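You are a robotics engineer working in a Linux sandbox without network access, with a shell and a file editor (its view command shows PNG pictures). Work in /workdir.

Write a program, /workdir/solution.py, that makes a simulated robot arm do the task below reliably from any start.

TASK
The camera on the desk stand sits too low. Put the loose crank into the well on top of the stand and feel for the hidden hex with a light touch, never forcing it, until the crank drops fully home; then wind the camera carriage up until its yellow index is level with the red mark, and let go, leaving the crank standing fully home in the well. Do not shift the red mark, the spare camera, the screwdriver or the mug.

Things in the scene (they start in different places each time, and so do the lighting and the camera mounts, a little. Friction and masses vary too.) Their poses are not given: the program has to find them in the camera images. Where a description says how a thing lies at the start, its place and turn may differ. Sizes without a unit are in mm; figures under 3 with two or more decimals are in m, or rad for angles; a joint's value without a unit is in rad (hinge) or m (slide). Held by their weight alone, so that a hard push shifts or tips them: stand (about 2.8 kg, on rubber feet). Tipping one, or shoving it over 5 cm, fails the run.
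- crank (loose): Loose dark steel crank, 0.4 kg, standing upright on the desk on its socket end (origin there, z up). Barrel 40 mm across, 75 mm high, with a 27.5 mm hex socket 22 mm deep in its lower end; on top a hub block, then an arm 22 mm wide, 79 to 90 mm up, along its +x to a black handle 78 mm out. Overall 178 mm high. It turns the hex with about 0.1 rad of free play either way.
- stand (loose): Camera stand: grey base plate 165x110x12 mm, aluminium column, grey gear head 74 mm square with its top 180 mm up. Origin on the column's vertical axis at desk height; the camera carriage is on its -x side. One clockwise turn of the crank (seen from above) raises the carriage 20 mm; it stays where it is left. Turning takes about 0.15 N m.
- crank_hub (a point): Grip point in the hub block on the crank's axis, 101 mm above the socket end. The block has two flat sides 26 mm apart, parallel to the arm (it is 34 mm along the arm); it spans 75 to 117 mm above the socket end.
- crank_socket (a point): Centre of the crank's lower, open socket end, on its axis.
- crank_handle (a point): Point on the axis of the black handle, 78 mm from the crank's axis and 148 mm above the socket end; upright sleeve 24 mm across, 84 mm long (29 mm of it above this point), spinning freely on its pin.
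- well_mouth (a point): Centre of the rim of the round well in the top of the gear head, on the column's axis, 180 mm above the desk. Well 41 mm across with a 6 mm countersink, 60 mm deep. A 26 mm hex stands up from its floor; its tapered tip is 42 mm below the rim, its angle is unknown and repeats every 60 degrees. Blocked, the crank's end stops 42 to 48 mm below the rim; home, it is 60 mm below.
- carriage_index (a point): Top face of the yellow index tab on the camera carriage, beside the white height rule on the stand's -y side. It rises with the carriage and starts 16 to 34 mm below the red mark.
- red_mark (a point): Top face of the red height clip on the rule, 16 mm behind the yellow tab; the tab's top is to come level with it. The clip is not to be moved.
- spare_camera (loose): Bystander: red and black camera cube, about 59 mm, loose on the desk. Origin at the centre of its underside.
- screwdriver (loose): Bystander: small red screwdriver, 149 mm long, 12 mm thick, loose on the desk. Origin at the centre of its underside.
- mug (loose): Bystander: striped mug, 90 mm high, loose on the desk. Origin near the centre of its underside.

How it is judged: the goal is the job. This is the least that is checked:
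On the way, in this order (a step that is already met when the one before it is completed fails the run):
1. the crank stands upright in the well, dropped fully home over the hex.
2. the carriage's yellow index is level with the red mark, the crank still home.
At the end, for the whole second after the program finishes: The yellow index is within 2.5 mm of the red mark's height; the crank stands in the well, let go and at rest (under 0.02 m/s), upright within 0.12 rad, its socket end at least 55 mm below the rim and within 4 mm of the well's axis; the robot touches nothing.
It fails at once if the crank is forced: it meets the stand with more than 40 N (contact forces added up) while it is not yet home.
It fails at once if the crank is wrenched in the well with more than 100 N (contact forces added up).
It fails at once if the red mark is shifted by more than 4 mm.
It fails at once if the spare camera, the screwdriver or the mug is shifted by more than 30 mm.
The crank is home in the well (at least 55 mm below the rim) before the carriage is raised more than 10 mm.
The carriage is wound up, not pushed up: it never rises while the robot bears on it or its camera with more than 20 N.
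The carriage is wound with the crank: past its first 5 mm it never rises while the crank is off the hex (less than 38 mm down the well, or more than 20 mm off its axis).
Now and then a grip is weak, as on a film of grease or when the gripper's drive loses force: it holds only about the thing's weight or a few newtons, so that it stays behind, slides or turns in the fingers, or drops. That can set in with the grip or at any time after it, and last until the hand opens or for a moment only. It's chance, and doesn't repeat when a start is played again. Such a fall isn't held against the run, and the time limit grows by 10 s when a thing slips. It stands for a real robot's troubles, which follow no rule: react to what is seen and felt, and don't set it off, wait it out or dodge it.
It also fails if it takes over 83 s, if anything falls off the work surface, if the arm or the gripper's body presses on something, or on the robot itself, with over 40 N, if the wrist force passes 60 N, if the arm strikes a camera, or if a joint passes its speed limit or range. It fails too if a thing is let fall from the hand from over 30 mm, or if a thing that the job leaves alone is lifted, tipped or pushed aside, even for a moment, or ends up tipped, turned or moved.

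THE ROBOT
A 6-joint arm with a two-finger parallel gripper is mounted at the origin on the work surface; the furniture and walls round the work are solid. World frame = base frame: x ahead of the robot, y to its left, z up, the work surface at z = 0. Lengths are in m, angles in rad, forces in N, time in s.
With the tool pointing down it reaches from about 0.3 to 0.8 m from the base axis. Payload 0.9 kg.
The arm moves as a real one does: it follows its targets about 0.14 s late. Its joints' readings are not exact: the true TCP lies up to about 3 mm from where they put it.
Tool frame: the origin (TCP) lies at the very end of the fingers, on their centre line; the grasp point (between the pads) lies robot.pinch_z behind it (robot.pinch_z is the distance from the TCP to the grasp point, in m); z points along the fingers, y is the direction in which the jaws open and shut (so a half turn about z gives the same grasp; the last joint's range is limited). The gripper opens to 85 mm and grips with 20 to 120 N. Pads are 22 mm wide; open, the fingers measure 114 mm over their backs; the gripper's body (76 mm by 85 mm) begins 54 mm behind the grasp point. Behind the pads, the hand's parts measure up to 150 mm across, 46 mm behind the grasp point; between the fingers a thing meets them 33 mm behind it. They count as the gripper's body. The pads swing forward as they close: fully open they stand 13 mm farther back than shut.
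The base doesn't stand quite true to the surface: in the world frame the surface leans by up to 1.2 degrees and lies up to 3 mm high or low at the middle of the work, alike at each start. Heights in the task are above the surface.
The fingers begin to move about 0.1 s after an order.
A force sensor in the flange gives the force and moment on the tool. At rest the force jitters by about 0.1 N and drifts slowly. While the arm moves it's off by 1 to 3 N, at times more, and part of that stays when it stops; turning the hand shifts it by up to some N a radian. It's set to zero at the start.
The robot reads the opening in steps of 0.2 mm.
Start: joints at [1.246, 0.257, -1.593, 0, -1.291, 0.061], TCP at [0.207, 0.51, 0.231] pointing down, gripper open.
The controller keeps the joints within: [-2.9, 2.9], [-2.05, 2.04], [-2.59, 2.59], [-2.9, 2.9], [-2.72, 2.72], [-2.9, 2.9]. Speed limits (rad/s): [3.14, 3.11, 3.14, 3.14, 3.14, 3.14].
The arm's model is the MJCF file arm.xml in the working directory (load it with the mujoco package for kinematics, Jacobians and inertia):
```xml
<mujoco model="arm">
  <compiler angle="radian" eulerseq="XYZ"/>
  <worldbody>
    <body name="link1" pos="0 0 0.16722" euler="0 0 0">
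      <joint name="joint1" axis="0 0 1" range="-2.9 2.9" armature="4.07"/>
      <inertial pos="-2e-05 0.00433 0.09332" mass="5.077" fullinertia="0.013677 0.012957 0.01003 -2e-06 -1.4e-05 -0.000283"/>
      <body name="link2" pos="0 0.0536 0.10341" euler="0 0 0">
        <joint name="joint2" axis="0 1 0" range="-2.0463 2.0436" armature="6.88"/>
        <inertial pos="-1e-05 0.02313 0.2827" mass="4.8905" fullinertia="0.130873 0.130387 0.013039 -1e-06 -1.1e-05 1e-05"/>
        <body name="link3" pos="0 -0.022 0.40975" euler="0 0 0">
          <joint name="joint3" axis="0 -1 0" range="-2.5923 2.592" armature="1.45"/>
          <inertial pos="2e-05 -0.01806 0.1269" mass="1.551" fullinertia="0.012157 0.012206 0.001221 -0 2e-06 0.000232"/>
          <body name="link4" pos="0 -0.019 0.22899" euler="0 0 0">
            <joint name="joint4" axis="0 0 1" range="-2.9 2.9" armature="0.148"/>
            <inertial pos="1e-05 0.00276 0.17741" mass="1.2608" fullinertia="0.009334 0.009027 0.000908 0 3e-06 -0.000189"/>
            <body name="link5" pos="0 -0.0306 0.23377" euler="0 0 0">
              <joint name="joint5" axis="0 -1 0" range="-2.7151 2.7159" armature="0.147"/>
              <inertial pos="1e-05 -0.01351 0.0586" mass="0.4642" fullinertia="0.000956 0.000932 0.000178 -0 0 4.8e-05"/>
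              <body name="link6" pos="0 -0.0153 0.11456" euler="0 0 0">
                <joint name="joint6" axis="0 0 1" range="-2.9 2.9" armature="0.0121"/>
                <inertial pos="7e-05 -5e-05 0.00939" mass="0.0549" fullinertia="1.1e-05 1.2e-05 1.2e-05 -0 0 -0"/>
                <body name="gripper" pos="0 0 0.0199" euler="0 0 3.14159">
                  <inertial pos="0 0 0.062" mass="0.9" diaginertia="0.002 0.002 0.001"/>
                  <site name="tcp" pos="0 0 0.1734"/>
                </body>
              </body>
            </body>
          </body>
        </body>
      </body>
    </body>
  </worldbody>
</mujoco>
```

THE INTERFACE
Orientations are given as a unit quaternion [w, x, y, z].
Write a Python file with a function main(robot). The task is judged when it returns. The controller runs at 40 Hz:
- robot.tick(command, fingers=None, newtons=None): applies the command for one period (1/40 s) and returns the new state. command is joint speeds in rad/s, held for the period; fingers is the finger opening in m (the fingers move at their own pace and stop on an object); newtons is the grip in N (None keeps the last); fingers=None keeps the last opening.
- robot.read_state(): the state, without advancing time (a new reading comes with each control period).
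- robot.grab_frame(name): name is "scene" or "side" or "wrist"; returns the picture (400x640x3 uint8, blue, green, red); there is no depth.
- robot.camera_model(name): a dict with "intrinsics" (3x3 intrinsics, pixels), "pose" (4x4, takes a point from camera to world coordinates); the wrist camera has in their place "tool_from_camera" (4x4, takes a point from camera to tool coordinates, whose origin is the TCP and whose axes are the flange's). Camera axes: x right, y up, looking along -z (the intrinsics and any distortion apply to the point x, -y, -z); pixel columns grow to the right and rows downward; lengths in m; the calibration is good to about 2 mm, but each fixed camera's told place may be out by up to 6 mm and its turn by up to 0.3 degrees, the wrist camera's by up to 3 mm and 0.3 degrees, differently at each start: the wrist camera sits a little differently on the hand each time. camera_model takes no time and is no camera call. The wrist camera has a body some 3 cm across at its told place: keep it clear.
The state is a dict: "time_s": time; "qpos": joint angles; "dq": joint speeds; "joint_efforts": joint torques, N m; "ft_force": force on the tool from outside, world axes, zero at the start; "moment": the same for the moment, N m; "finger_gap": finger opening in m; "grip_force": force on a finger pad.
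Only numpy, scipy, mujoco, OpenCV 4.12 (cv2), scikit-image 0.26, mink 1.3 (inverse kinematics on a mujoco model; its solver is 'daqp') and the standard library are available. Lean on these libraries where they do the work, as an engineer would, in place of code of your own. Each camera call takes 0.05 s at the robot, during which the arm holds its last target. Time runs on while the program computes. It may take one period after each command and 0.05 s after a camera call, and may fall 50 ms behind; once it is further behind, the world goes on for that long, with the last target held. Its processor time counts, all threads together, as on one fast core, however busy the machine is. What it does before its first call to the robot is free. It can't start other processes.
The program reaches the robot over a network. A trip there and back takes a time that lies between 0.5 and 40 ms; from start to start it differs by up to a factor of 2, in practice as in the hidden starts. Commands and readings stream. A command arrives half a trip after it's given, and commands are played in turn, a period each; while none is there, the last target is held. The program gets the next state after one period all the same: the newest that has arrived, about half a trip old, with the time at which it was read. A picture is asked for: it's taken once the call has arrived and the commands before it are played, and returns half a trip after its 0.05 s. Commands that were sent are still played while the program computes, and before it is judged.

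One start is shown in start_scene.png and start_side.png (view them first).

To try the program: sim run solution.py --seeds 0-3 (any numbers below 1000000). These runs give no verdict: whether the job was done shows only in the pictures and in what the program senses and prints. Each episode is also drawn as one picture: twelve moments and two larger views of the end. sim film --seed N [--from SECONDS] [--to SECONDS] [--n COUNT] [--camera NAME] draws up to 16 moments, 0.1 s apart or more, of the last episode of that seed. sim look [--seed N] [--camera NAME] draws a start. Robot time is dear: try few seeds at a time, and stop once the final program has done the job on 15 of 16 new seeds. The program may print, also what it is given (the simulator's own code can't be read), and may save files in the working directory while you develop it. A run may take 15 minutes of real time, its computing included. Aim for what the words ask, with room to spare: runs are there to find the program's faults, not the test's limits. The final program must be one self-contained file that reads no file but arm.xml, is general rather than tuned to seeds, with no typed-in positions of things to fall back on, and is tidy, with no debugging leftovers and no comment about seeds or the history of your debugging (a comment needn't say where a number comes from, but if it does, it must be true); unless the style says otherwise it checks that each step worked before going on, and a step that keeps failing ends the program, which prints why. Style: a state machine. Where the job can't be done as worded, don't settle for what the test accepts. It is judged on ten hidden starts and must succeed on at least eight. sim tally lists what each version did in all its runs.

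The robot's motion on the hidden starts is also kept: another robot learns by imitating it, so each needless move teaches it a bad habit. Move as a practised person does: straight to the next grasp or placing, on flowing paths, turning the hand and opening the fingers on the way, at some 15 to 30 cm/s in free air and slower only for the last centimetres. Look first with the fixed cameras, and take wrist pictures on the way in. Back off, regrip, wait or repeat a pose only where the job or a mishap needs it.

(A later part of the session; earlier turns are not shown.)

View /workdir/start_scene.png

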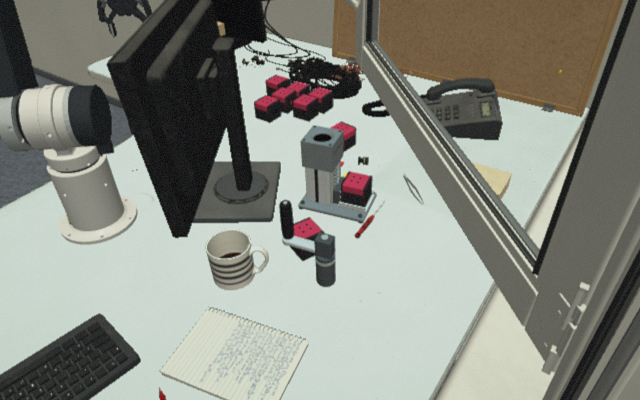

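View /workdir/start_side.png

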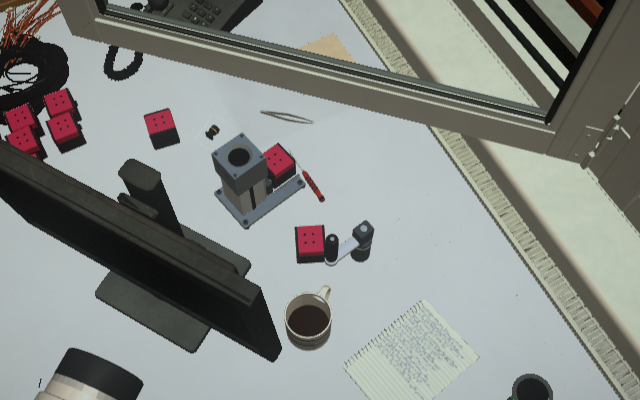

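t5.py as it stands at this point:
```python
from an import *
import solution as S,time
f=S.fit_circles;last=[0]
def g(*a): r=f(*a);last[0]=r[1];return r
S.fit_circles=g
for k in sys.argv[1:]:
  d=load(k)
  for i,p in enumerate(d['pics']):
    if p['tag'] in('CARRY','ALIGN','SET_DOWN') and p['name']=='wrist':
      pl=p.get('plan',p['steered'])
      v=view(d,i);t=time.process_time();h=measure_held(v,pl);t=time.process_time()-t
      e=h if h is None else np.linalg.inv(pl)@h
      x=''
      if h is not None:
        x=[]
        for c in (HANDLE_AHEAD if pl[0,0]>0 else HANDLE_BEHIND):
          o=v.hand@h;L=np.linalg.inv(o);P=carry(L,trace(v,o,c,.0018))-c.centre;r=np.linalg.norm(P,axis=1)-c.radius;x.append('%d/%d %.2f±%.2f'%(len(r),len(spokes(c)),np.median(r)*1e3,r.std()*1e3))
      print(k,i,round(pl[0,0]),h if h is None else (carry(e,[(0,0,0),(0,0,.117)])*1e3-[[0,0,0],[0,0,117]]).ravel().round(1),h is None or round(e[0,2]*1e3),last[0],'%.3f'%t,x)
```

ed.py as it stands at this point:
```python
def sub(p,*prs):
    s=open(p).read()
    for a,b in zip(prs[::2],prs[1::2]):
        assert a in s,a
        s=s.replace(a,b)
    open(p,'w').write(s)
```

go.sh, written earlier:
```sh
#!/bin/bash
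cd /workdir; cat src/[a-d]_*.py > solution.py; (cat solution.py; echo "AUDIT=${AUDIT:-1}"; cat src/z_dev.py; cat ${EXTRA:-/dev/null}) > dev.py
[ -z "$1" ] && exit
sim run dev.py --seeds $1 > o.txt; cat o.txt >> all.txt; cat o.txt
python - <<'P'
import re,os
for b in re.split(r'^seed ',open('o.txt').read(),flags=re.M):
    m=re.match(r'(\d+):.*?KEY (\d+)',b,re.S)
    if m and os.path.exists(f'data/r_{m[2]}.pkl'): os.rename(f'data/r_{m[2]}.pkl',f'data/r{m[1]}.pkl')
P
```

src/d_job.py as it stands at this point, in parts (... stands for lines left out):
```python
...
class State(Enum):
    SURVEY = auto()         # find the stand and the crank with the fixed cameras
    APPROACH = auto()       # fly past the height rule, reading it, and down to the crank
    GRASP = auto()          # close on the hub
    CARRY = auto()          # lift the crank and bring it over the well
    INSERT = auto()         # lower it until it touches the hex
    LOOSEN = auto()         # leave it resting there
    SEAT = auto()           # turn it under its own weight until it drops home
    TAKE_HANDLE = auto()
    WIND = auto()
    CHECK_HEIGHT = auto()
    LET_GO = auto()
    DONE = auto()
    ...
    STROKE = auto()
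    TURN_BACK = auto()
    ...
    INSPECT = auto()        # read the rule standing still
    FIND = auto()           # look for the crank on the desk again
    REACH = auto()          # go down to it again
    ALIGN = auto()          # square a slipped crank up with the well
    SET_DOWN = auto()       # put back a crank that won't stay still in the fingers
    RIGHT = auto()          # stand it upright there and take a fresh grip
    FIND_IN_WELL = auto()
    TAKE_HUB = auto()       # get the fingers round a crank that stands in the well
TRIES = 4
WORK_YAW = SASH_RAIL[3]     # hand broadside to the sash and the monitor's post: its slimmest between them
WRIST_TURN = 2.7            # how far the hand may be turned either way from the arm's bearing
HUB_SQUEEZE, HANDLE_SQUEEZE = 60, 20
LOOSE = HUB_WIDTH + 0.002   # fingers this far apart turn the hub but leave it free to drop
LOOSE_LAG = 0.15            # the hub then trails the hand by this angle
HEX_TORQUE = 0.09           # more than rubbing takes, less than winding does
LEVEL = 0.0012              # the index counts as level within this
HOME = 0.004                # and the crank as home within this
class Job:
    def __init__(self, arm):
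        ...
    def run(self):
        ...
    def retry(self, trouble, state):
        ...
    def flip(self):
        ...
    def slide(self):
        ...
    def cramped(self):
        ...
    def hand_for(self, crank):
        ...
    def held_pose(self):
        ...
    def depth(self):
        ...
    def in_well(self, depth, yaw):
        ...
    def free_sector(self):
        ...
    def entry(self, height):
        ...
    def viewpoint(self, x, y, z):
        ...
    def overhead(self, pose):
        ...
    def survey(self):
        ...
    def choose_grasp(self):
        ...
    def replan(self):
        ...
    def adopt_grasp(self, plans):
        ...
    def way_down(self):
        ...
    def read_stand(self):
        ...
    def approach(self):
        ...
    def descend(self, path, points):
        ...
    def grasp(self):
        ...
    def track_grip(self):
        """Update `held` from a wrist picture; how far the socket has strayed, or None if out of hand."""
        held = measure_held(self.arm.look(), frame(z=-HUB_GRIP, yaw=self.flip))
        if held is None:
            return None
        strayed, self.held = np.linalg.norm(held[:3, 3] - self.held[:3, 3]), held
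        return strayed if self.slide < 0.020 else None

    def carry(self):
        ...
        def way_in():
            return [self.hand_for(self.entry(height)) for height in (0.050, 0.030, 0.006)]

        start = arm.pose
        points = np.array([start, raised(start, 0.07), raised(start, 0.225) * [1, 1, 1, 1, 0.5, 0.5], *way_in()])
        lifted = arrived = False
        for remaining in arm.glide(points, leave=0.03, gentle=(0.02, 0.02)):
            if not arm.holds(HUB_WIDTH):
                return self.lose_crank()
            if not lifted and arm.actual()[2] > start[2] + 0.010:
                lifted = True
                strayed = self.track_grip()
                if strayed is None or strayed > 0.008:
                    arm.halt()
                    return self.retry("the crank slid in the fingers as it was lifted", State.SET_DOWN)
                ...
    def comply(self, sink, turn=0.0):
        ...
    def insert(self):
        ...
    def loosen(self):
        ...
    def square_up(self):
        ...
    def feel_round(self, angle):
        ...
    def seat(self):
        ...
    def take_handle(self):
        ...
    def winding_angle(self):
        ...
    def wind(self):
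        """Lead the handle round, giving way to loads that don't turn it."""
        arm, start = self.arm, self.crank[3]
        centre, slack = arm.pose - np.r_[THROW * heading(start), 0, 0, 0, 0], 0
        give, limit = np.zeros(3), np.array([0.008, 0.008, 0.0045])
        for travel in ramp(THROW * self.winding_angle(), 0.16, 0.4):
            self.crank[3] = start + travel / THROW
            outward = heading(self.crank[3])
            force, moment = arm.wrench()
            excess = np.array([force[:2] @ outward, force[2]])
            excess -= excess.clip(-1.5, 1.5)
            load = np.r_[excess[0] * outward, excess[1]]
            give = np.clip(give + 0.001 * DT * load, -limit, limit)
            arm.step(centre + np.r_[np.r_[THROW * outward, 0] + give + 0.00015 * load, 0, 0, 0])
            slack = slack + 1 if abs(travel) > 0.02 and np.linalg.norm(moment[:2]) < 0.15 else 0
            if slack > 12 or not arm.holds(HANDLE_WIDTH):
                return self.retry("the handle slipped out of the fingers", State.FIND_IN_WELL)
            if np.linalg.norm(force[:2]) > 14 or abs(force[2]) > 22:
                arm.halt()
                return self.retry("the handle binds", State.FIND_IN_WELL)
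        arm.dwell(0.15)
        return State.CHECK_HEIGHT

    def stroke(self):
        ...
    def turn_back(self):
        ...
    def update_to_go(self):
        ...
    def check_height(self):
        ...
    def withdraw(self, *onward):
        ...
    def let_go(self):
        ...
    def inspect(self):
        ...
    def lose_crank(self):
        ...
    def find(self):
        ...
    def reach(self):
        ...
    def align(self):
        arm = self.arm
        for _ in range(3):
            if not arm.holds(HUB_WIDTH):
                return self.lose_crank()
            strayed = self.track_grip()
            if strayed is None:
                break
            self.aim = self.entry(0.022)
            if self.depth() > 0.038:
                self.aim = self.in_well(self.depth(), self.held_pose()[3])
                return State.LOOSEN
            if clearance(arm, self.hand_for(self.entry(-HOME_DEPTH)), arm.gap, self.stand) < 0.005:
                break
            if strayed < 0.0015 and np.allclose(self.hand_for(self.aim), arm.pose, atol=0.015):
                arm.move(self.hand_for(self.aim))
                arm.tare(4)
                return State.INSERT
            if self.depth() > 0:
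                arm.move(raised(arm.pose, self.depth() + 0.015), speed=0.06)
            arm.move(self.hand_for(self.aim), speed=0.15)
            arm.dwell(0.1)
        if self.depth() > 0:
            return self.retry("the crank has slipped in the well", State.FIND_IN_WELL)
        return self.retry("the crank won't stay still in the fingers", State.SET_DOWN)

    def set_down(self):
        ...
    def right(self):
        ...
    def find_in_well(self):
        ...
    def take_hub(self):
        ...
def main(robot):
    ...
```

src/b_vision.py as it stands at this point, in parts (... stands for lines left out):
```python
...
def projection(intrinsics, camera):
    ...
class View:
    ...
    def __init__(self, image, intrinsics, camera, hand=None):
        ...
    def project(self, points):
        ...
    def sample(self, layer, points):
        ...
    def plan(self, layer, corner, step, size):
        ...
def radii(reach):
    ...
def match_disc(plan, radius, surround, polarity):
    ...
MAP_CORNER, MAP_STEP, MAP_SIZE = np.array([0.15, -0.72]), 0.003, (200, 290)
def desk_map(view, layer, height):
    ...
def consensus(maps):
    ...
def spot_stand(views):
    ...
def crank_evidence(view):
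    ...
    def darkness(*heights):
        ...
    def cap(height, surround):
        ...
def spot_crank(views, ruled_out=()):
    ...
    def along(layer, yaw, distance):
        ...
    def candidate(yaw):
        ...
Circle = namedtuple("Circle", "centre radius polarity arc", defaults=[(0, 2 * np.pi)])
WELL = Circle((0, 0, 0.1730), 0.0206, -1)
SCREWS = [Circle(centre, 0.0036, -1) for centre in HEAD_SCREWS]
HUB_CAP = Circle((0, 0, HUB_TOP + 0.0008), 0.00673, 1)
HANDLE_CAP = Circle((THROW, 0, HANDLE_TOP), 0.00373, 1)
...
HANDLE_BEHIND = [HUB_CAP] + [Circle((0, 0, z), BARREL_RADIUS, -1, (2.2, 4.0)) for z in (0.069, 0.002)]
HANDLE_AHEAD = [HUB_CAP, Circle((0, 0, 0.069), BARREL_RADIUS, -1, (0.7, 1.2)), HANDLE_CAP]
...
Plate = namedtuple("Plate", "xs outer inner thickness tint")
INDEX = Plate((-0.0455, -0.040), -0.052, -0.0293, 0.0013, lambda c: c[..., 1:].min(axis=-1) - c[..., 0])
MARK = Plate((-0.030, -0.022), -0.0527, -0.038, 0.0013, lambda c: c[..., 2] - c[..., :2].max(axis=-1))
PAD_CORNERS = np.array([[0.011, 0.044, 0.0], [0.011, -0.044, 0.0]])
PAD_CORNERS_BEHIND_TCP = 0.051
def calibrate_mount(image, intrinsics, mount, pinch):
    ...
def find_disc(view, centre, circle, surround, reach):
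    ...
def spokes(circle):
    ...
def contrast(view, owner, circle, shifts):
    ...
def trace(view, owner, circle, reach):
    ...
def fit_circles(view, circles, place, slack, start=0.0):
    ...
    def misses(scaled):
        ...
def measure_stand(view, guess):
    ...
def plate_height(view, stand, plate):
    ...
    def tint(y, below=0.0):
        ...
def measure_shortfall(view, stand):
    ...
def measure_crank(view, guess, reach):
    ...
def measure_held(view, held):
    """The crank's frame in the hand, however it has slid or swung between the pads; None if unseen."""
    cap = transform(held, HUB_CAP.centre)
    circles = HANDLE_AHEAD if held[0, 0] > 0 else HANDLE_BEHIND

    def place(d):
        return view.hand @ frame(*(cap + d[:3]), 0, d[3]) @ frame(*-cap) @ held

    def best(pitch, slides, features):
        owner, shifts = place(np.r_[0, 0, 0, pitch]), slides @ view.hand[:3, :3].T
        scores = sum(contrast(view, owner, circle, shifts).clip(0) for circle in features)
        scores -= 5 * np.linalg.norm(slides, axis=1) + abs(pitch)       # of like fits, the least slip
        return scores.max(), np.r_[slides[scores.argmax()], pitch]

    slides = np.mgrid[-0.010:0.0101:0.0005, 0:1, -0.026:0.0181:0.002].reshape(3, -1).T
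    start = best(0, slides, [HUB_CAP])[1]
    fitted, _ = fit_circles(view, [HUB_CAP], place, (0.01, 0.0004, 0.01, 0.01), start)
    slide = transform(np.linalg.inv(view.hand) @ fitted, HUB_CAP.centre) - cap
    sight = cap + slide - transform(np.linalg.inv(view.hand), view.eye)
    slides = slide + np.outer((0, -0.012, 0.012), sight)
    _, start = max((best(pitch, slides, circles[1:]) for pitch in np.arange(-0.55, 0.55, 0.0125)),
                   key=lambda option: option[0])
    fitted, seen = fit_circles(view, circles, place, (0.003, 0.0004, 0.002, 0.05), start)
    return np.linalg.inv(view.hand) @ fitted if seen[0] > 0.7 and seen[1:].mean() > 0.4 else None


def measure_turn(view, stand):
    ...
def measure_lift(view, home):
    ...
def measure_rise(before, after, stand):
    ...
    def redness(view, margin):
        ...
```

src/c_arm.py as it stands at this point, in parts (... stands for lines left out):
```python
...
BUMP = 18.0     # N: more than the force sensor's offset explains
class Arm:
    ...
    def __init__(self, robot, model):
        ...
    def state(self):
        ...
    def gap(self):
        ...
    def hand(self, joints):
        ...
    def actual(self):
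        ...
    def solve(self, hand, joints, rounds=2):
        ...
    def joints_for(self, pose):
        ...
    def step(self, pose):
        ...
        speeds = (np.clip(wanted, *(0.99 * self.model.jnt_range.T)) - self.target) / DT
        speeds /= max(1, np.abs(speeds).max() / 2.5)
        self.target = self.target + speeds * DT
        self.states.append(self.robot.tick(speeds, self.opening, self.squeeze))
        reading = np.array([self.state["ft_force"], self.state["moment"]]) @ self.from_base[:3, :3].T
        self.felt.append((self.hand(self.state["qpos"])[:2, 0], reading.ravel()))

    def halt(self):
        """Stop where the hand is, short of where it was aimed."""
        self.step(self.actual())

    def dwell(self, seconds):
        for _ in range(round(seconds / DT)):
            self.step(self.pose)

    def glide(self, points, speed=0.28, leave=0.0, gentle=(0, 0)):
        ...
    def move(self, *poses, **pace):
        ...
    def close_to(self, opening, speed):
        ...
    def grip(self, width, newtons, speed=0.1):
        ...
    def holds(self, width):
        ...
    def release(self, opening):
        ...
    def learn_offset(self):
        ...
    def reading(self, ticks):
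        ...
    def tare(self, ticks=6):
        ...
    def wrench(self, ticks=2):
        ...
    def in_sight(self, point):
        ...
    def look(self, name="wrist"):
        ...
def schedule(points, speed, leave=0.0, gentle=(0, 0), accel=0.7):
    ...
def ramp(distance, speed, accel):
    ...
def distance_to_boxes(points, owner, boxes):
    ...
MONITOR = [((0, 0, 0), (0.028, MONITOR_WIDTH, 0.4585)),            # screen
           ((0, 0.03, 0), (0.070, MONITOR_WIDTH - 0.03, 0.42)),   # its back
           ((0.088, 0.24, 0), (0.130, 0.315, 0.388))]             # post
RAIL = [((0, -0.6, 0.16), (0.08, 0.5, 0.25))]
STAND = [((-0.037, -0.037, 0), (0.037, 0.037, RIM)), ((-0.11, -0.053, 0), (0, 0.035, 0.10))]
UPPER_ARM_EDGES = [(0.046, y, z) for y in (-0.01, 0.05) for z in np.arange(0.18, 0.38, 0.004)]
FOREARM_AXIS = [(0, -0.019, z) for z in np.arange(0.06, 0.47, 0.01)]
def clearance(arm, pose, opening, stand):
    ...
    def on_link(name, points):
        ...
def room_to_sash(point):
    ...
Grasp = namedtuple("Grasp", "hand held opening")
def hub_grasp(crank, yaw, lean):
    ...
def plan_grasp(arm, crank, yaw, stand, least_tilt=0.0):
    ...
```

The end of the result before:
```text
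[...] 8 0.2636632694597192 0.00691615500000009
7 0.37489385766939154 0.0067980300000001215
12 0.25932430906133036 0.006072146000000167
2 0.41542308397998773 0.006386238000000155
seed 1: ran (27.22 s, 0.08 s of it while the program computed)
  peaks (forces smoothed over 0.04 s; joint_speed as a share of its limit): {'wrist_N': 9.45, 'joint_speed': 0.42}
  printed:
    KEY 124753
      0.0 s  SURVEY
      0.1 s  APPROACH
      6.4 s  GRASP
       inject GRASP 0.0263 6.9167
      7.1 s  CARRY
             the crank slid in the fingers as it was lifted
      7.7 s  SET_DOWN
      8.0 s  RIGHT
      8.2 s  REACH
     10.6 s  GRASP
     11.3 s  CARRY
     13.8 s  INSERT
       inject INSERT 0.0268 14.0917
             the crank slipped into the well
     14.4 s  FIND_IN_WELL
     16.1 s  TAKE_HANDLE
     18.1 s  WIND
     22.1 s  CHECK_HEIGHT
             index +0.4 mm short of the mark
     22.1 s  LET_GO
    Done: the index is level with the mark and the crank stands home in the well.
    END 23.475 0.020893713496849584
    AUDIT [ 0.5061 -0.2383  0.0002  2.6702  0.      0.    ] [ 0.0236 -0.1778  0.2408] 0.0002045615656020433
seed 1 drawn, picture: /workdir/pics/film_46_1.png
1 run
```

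```bash
cd /workdir && python t5.py 1 | cut -c1-90; python an.py 1 6.3 23.4 CARRY RIGHT FIND_IN_WELL LET_GO AUDIT
```

View /workdir/m.png

View /workdir/m2.png

```text
1 8 1 [ -0.5  -0.3 -11.9   3.9  -0.3 -12. ] 38 [1.   0.83 0.79] 0.052 ['24/24 -0.12±0.11',
1 12 1 [-1.8  0.1 -3.   1.9  0.1 -3. ] 31 [1.   1.   0.79] 0.035 ['24/24 -0.09±0.12', '5/6
1 13 1 [-1.7  0.  -2.9  1.9  0.  -3. ] 31 [1.   1.   0.79] 0.032 ['24/24 -0.06±0.11', '5/6
cpu [0.04, 0.047, 0.048, 0.049, 0.059, 0.067, 0.069, 0.157] 0.001121197999999879
```

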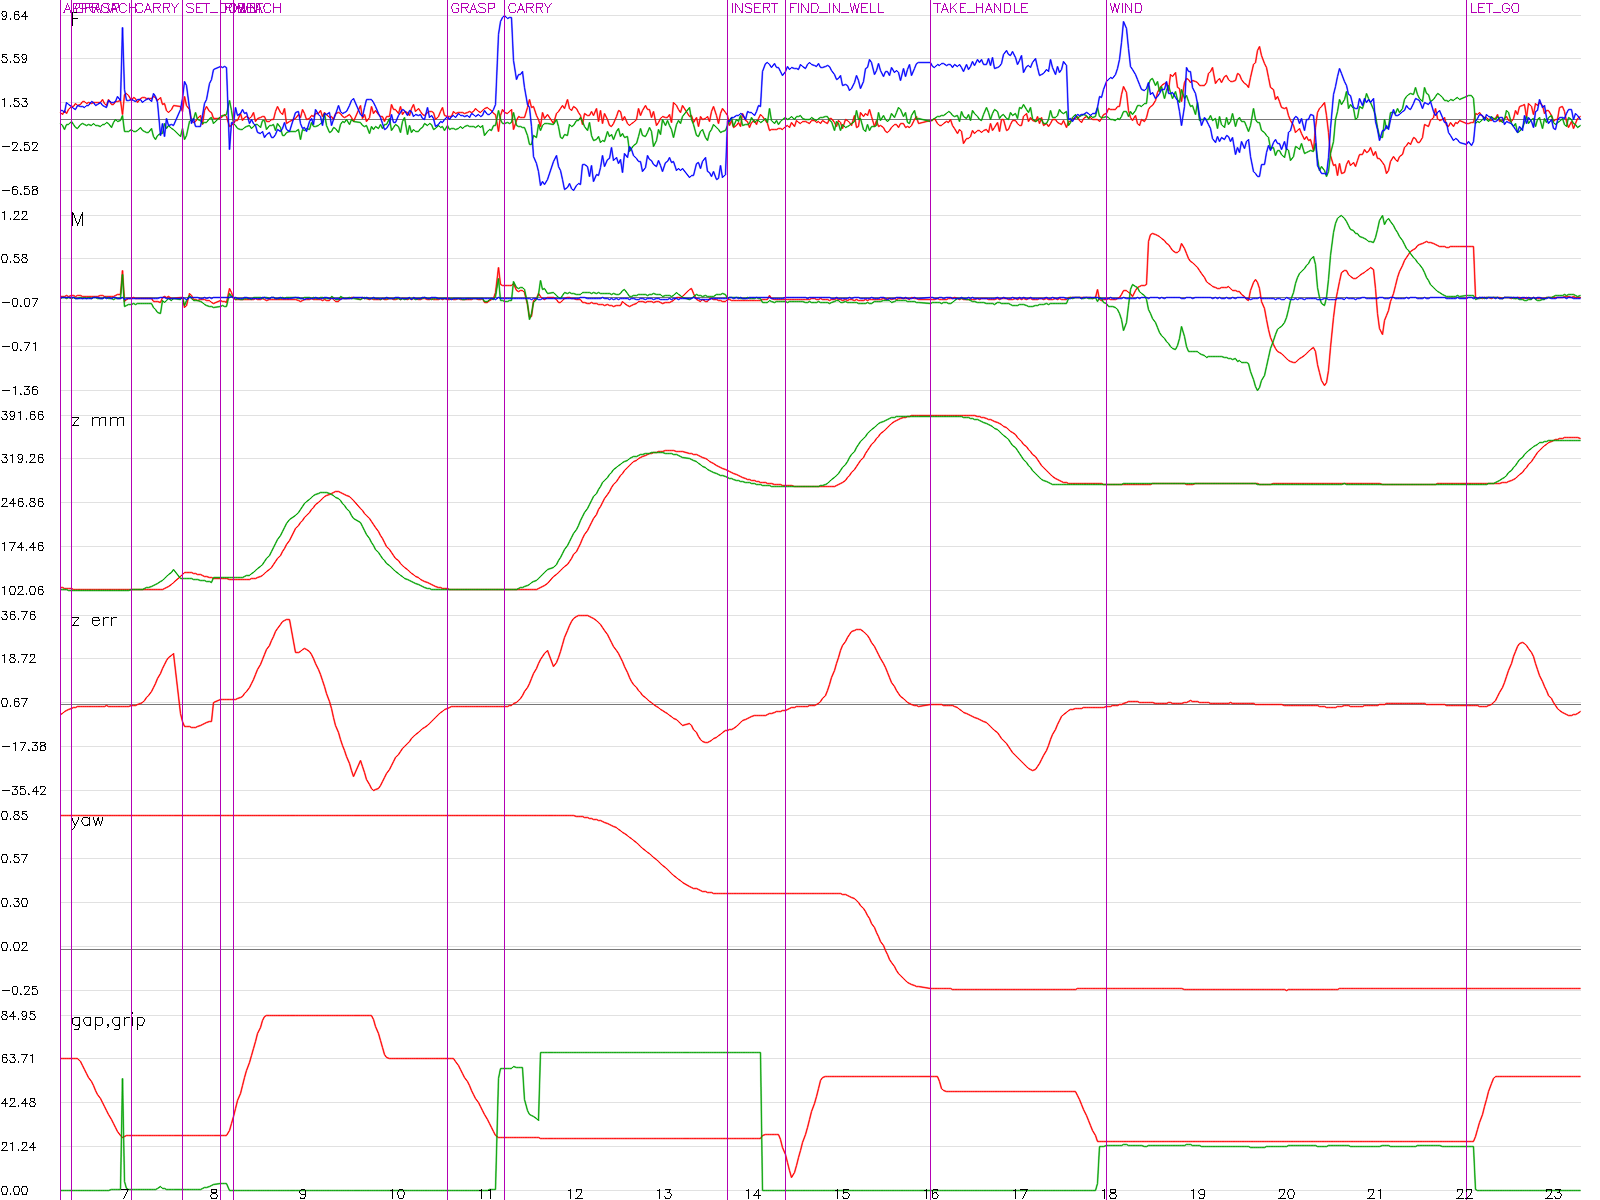

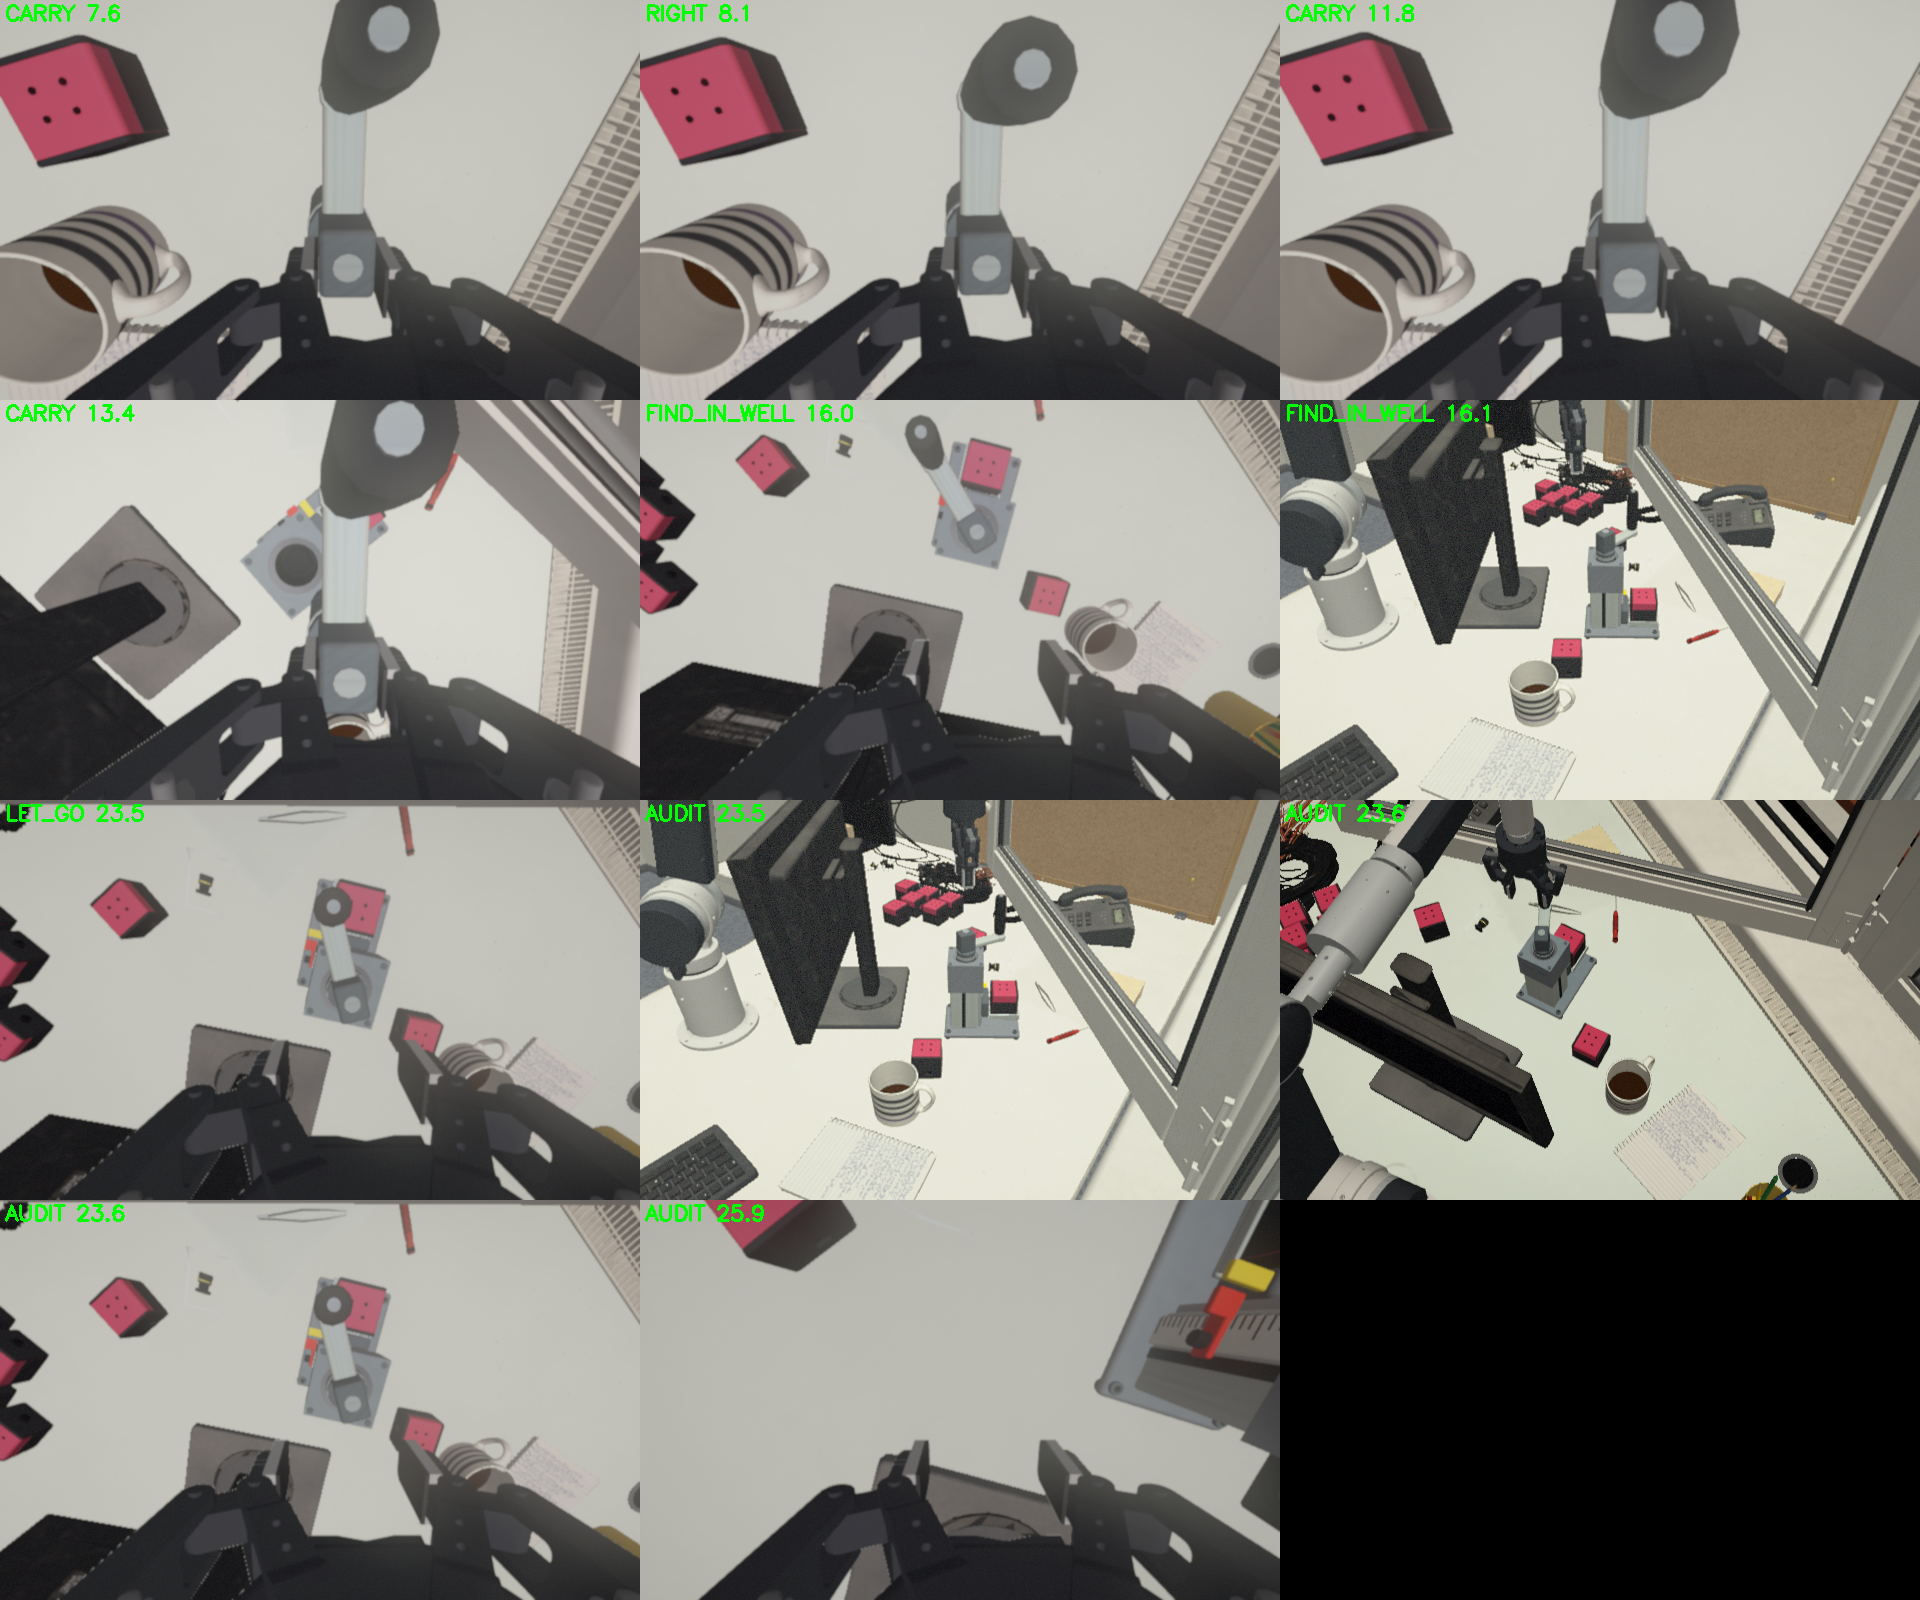

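```bash
cd /workdir && python - <<'E'
from ed import sub
sub('src/d_job.py','''        return strayed if self.slide < 0.020 else None
''','''        return strayed
''','''how far the socket has strayed, or None if out of hand."""''','''how far the socket has strayed, or None if unseen."""''','''            if strayed is None:
                break
            self.aim''','''            if strayed is None or self.slide > 0.020:
                break
            self.aim''')
sub('src/b_vision.py','-0.026:0.0181:0.002','-0.032:0.0121:0.002')
E
cat > e1.py <<'E'

_seat,_wa,_n=Job.seat,Job.winding_angle,Counter()
def _s(s):
    _n['s']+=1
    return State.FIND_IN_WELL if _n['s']==1 else _seat(s)
def _w(s):
    _n['w']+=1
    return _wa(s)-(0.6 if _n['w']==1 else 0)
Job.seat,Job.winding_angle=_s,_w
E
EXTRA=e1.py AUDIT=1 ./go.sh 22; python an.py 22 5 30 CARRY RIGHT FIND_IN_WELL LET_GO AUDIT SEAT
```

View /workdir/m.png

```text
seed 22: ran (26.48 s, 0.05 s of it while the program computed)
  peaks (forces smoothed over 0.04 s; joint_speed as a share of its limit): {'wrist_N': 23.1, 'joint_speed': 0.54}
  printed:
    KEY 88243
      0.0 s  SURVEY
      0.1 s  APPROACH
      5.9 s  GRASP
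      6.3 s  CARRY
             the crank slid in the fingers as it was lifted
      6.9 s  SET_DOWN
      7.1 s  RIGHT
      7.9 s  GRASP
      8.5 s  CARRY
     10.6 s  INSERT
     12.4 s  LOOSEN
     12.6 s  SEAT
     12.6 s  FIND_IN_WELL
     14.3 s  TAKE_HANDLE
     15.9 s  WIND
     20.2 s  CHECK_HEIGHT
             index -1.8 mm short of the mark
             the index isn't level with the mark
     20.2 s  WIND
     21.3 s  CHECK_HEIGHT
             index -0.5 mm short of the mark
     21.4 s  LET_GO
    Done: the index is level with the mark and the crank stands home in the well.
    END 22.5083 0.020597896194728987
    AUDIT [ 0.5089 -0.1862  0.0007  2.4943  0.      0.    ] [ 0.0241 -0.1801  0.2425] -0.0005646632016653441
seed 22 drawn, picture: /workdir/pics/film_47_22.png
1 run
cpu [0.019, 0.039, 0.043, 0.047, 0.05, 0.051, 0.051, 0.079] 0.0
```

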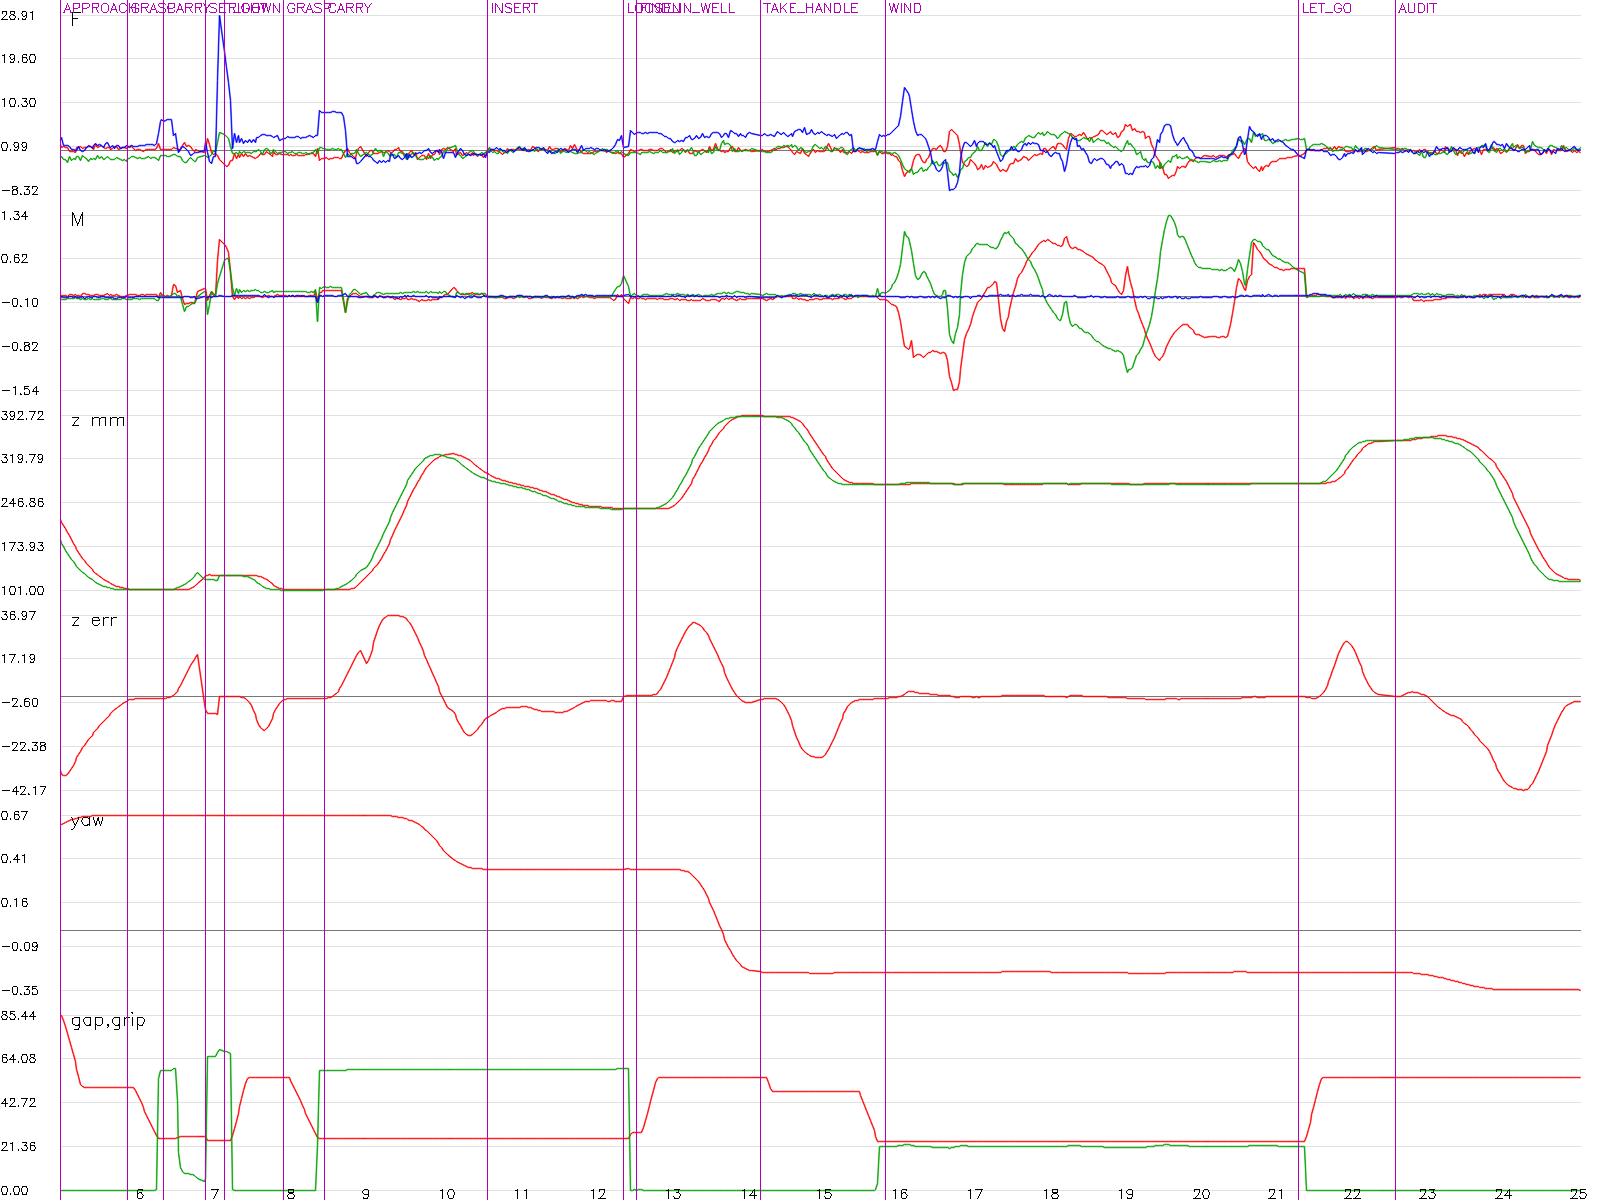

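```bash
cd /workdir && python - <<'E'
from ed import sub
sub('src/c_arm.py','''    def halt(self):
        """Stop where the hand is, short of where it was aimed."""
        self.step(self.actual())
''','''    def halt(self, coast=0.0):
        """Stop where the hand is, or the share `coast` of the way on to where it was aimed."""
        self.step(coast * self.pose + (1 - coast) * self.actual())
''')
sub('src/d_job.py','''                if strayed is None or strayed > 0.008:
                    arm.halt()
''','''                if strayed is None or strayed > 0.008:
                    arm.halt(coast=0.6)
''','''        centre, slack = arm.pose - np.r_[THROW * heading(start), 0, 0, 0, 0], 0
''','''        centre, slack = np.r_[arm.pose[:2] - THROW * heading(start), arm.actual()[2], arm.pose[3:]], 0
''')
E
cat > e1.py <<'E'

_seat,_n=Job.seat,Counter()
def _s(s):
    _n['s']+=1
    return State.FIND_IN_WELL if _n['s']==1 else _seat(s)
Job.seat=_s
E
EXTRA=e1.py AUDIT=0 ./go.sh 9; python an.py 9 5 30 CARRY RIGHT FIND_IN_WELL LET_GO AUDIT SEAT
```

View /workdir/m.png

```text
seed 9: ran (25.4 s, 0.06 s of it while the program computed)
  peaks (forces smoothed over 0.04 s; joint_speed as a share of its limit): {'wrist_N': 9.49, 'joint_speed': 0.36}
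  printed:
    KEY 105763
      0.0 s  SURVEY
      0.1 s  APPROACH
      6.2 s  GRASP
      6.7 s  CARRY
      9.6 s  INSERT
     11.3 s  LOOSEN
     11.5 s  SEAT
     11.5 s  FIND_IN_WELL
     13.1 s  TAKE_HUB
     14.9 s  LOOSEN
     15.1 s  SEAT
     16.3 s  TAKE_HANDLE
     17.9 s  WIND
     22.8 s  CHECK_HEIGHT
             index -0.2 mm short of the mark
     22.9 s  LET_GO
    Done: the index is level with the mark and the crank stands home in the well.
    END 24.1 0.02672364543401942
seed 9 drawn, picture: /workdir/pics/film_48_9.png
1 run
cpu [0.015, 0.02, 0.027, 0.038, 0.05, 0.051, 0.057, 0.107] 0.0
```

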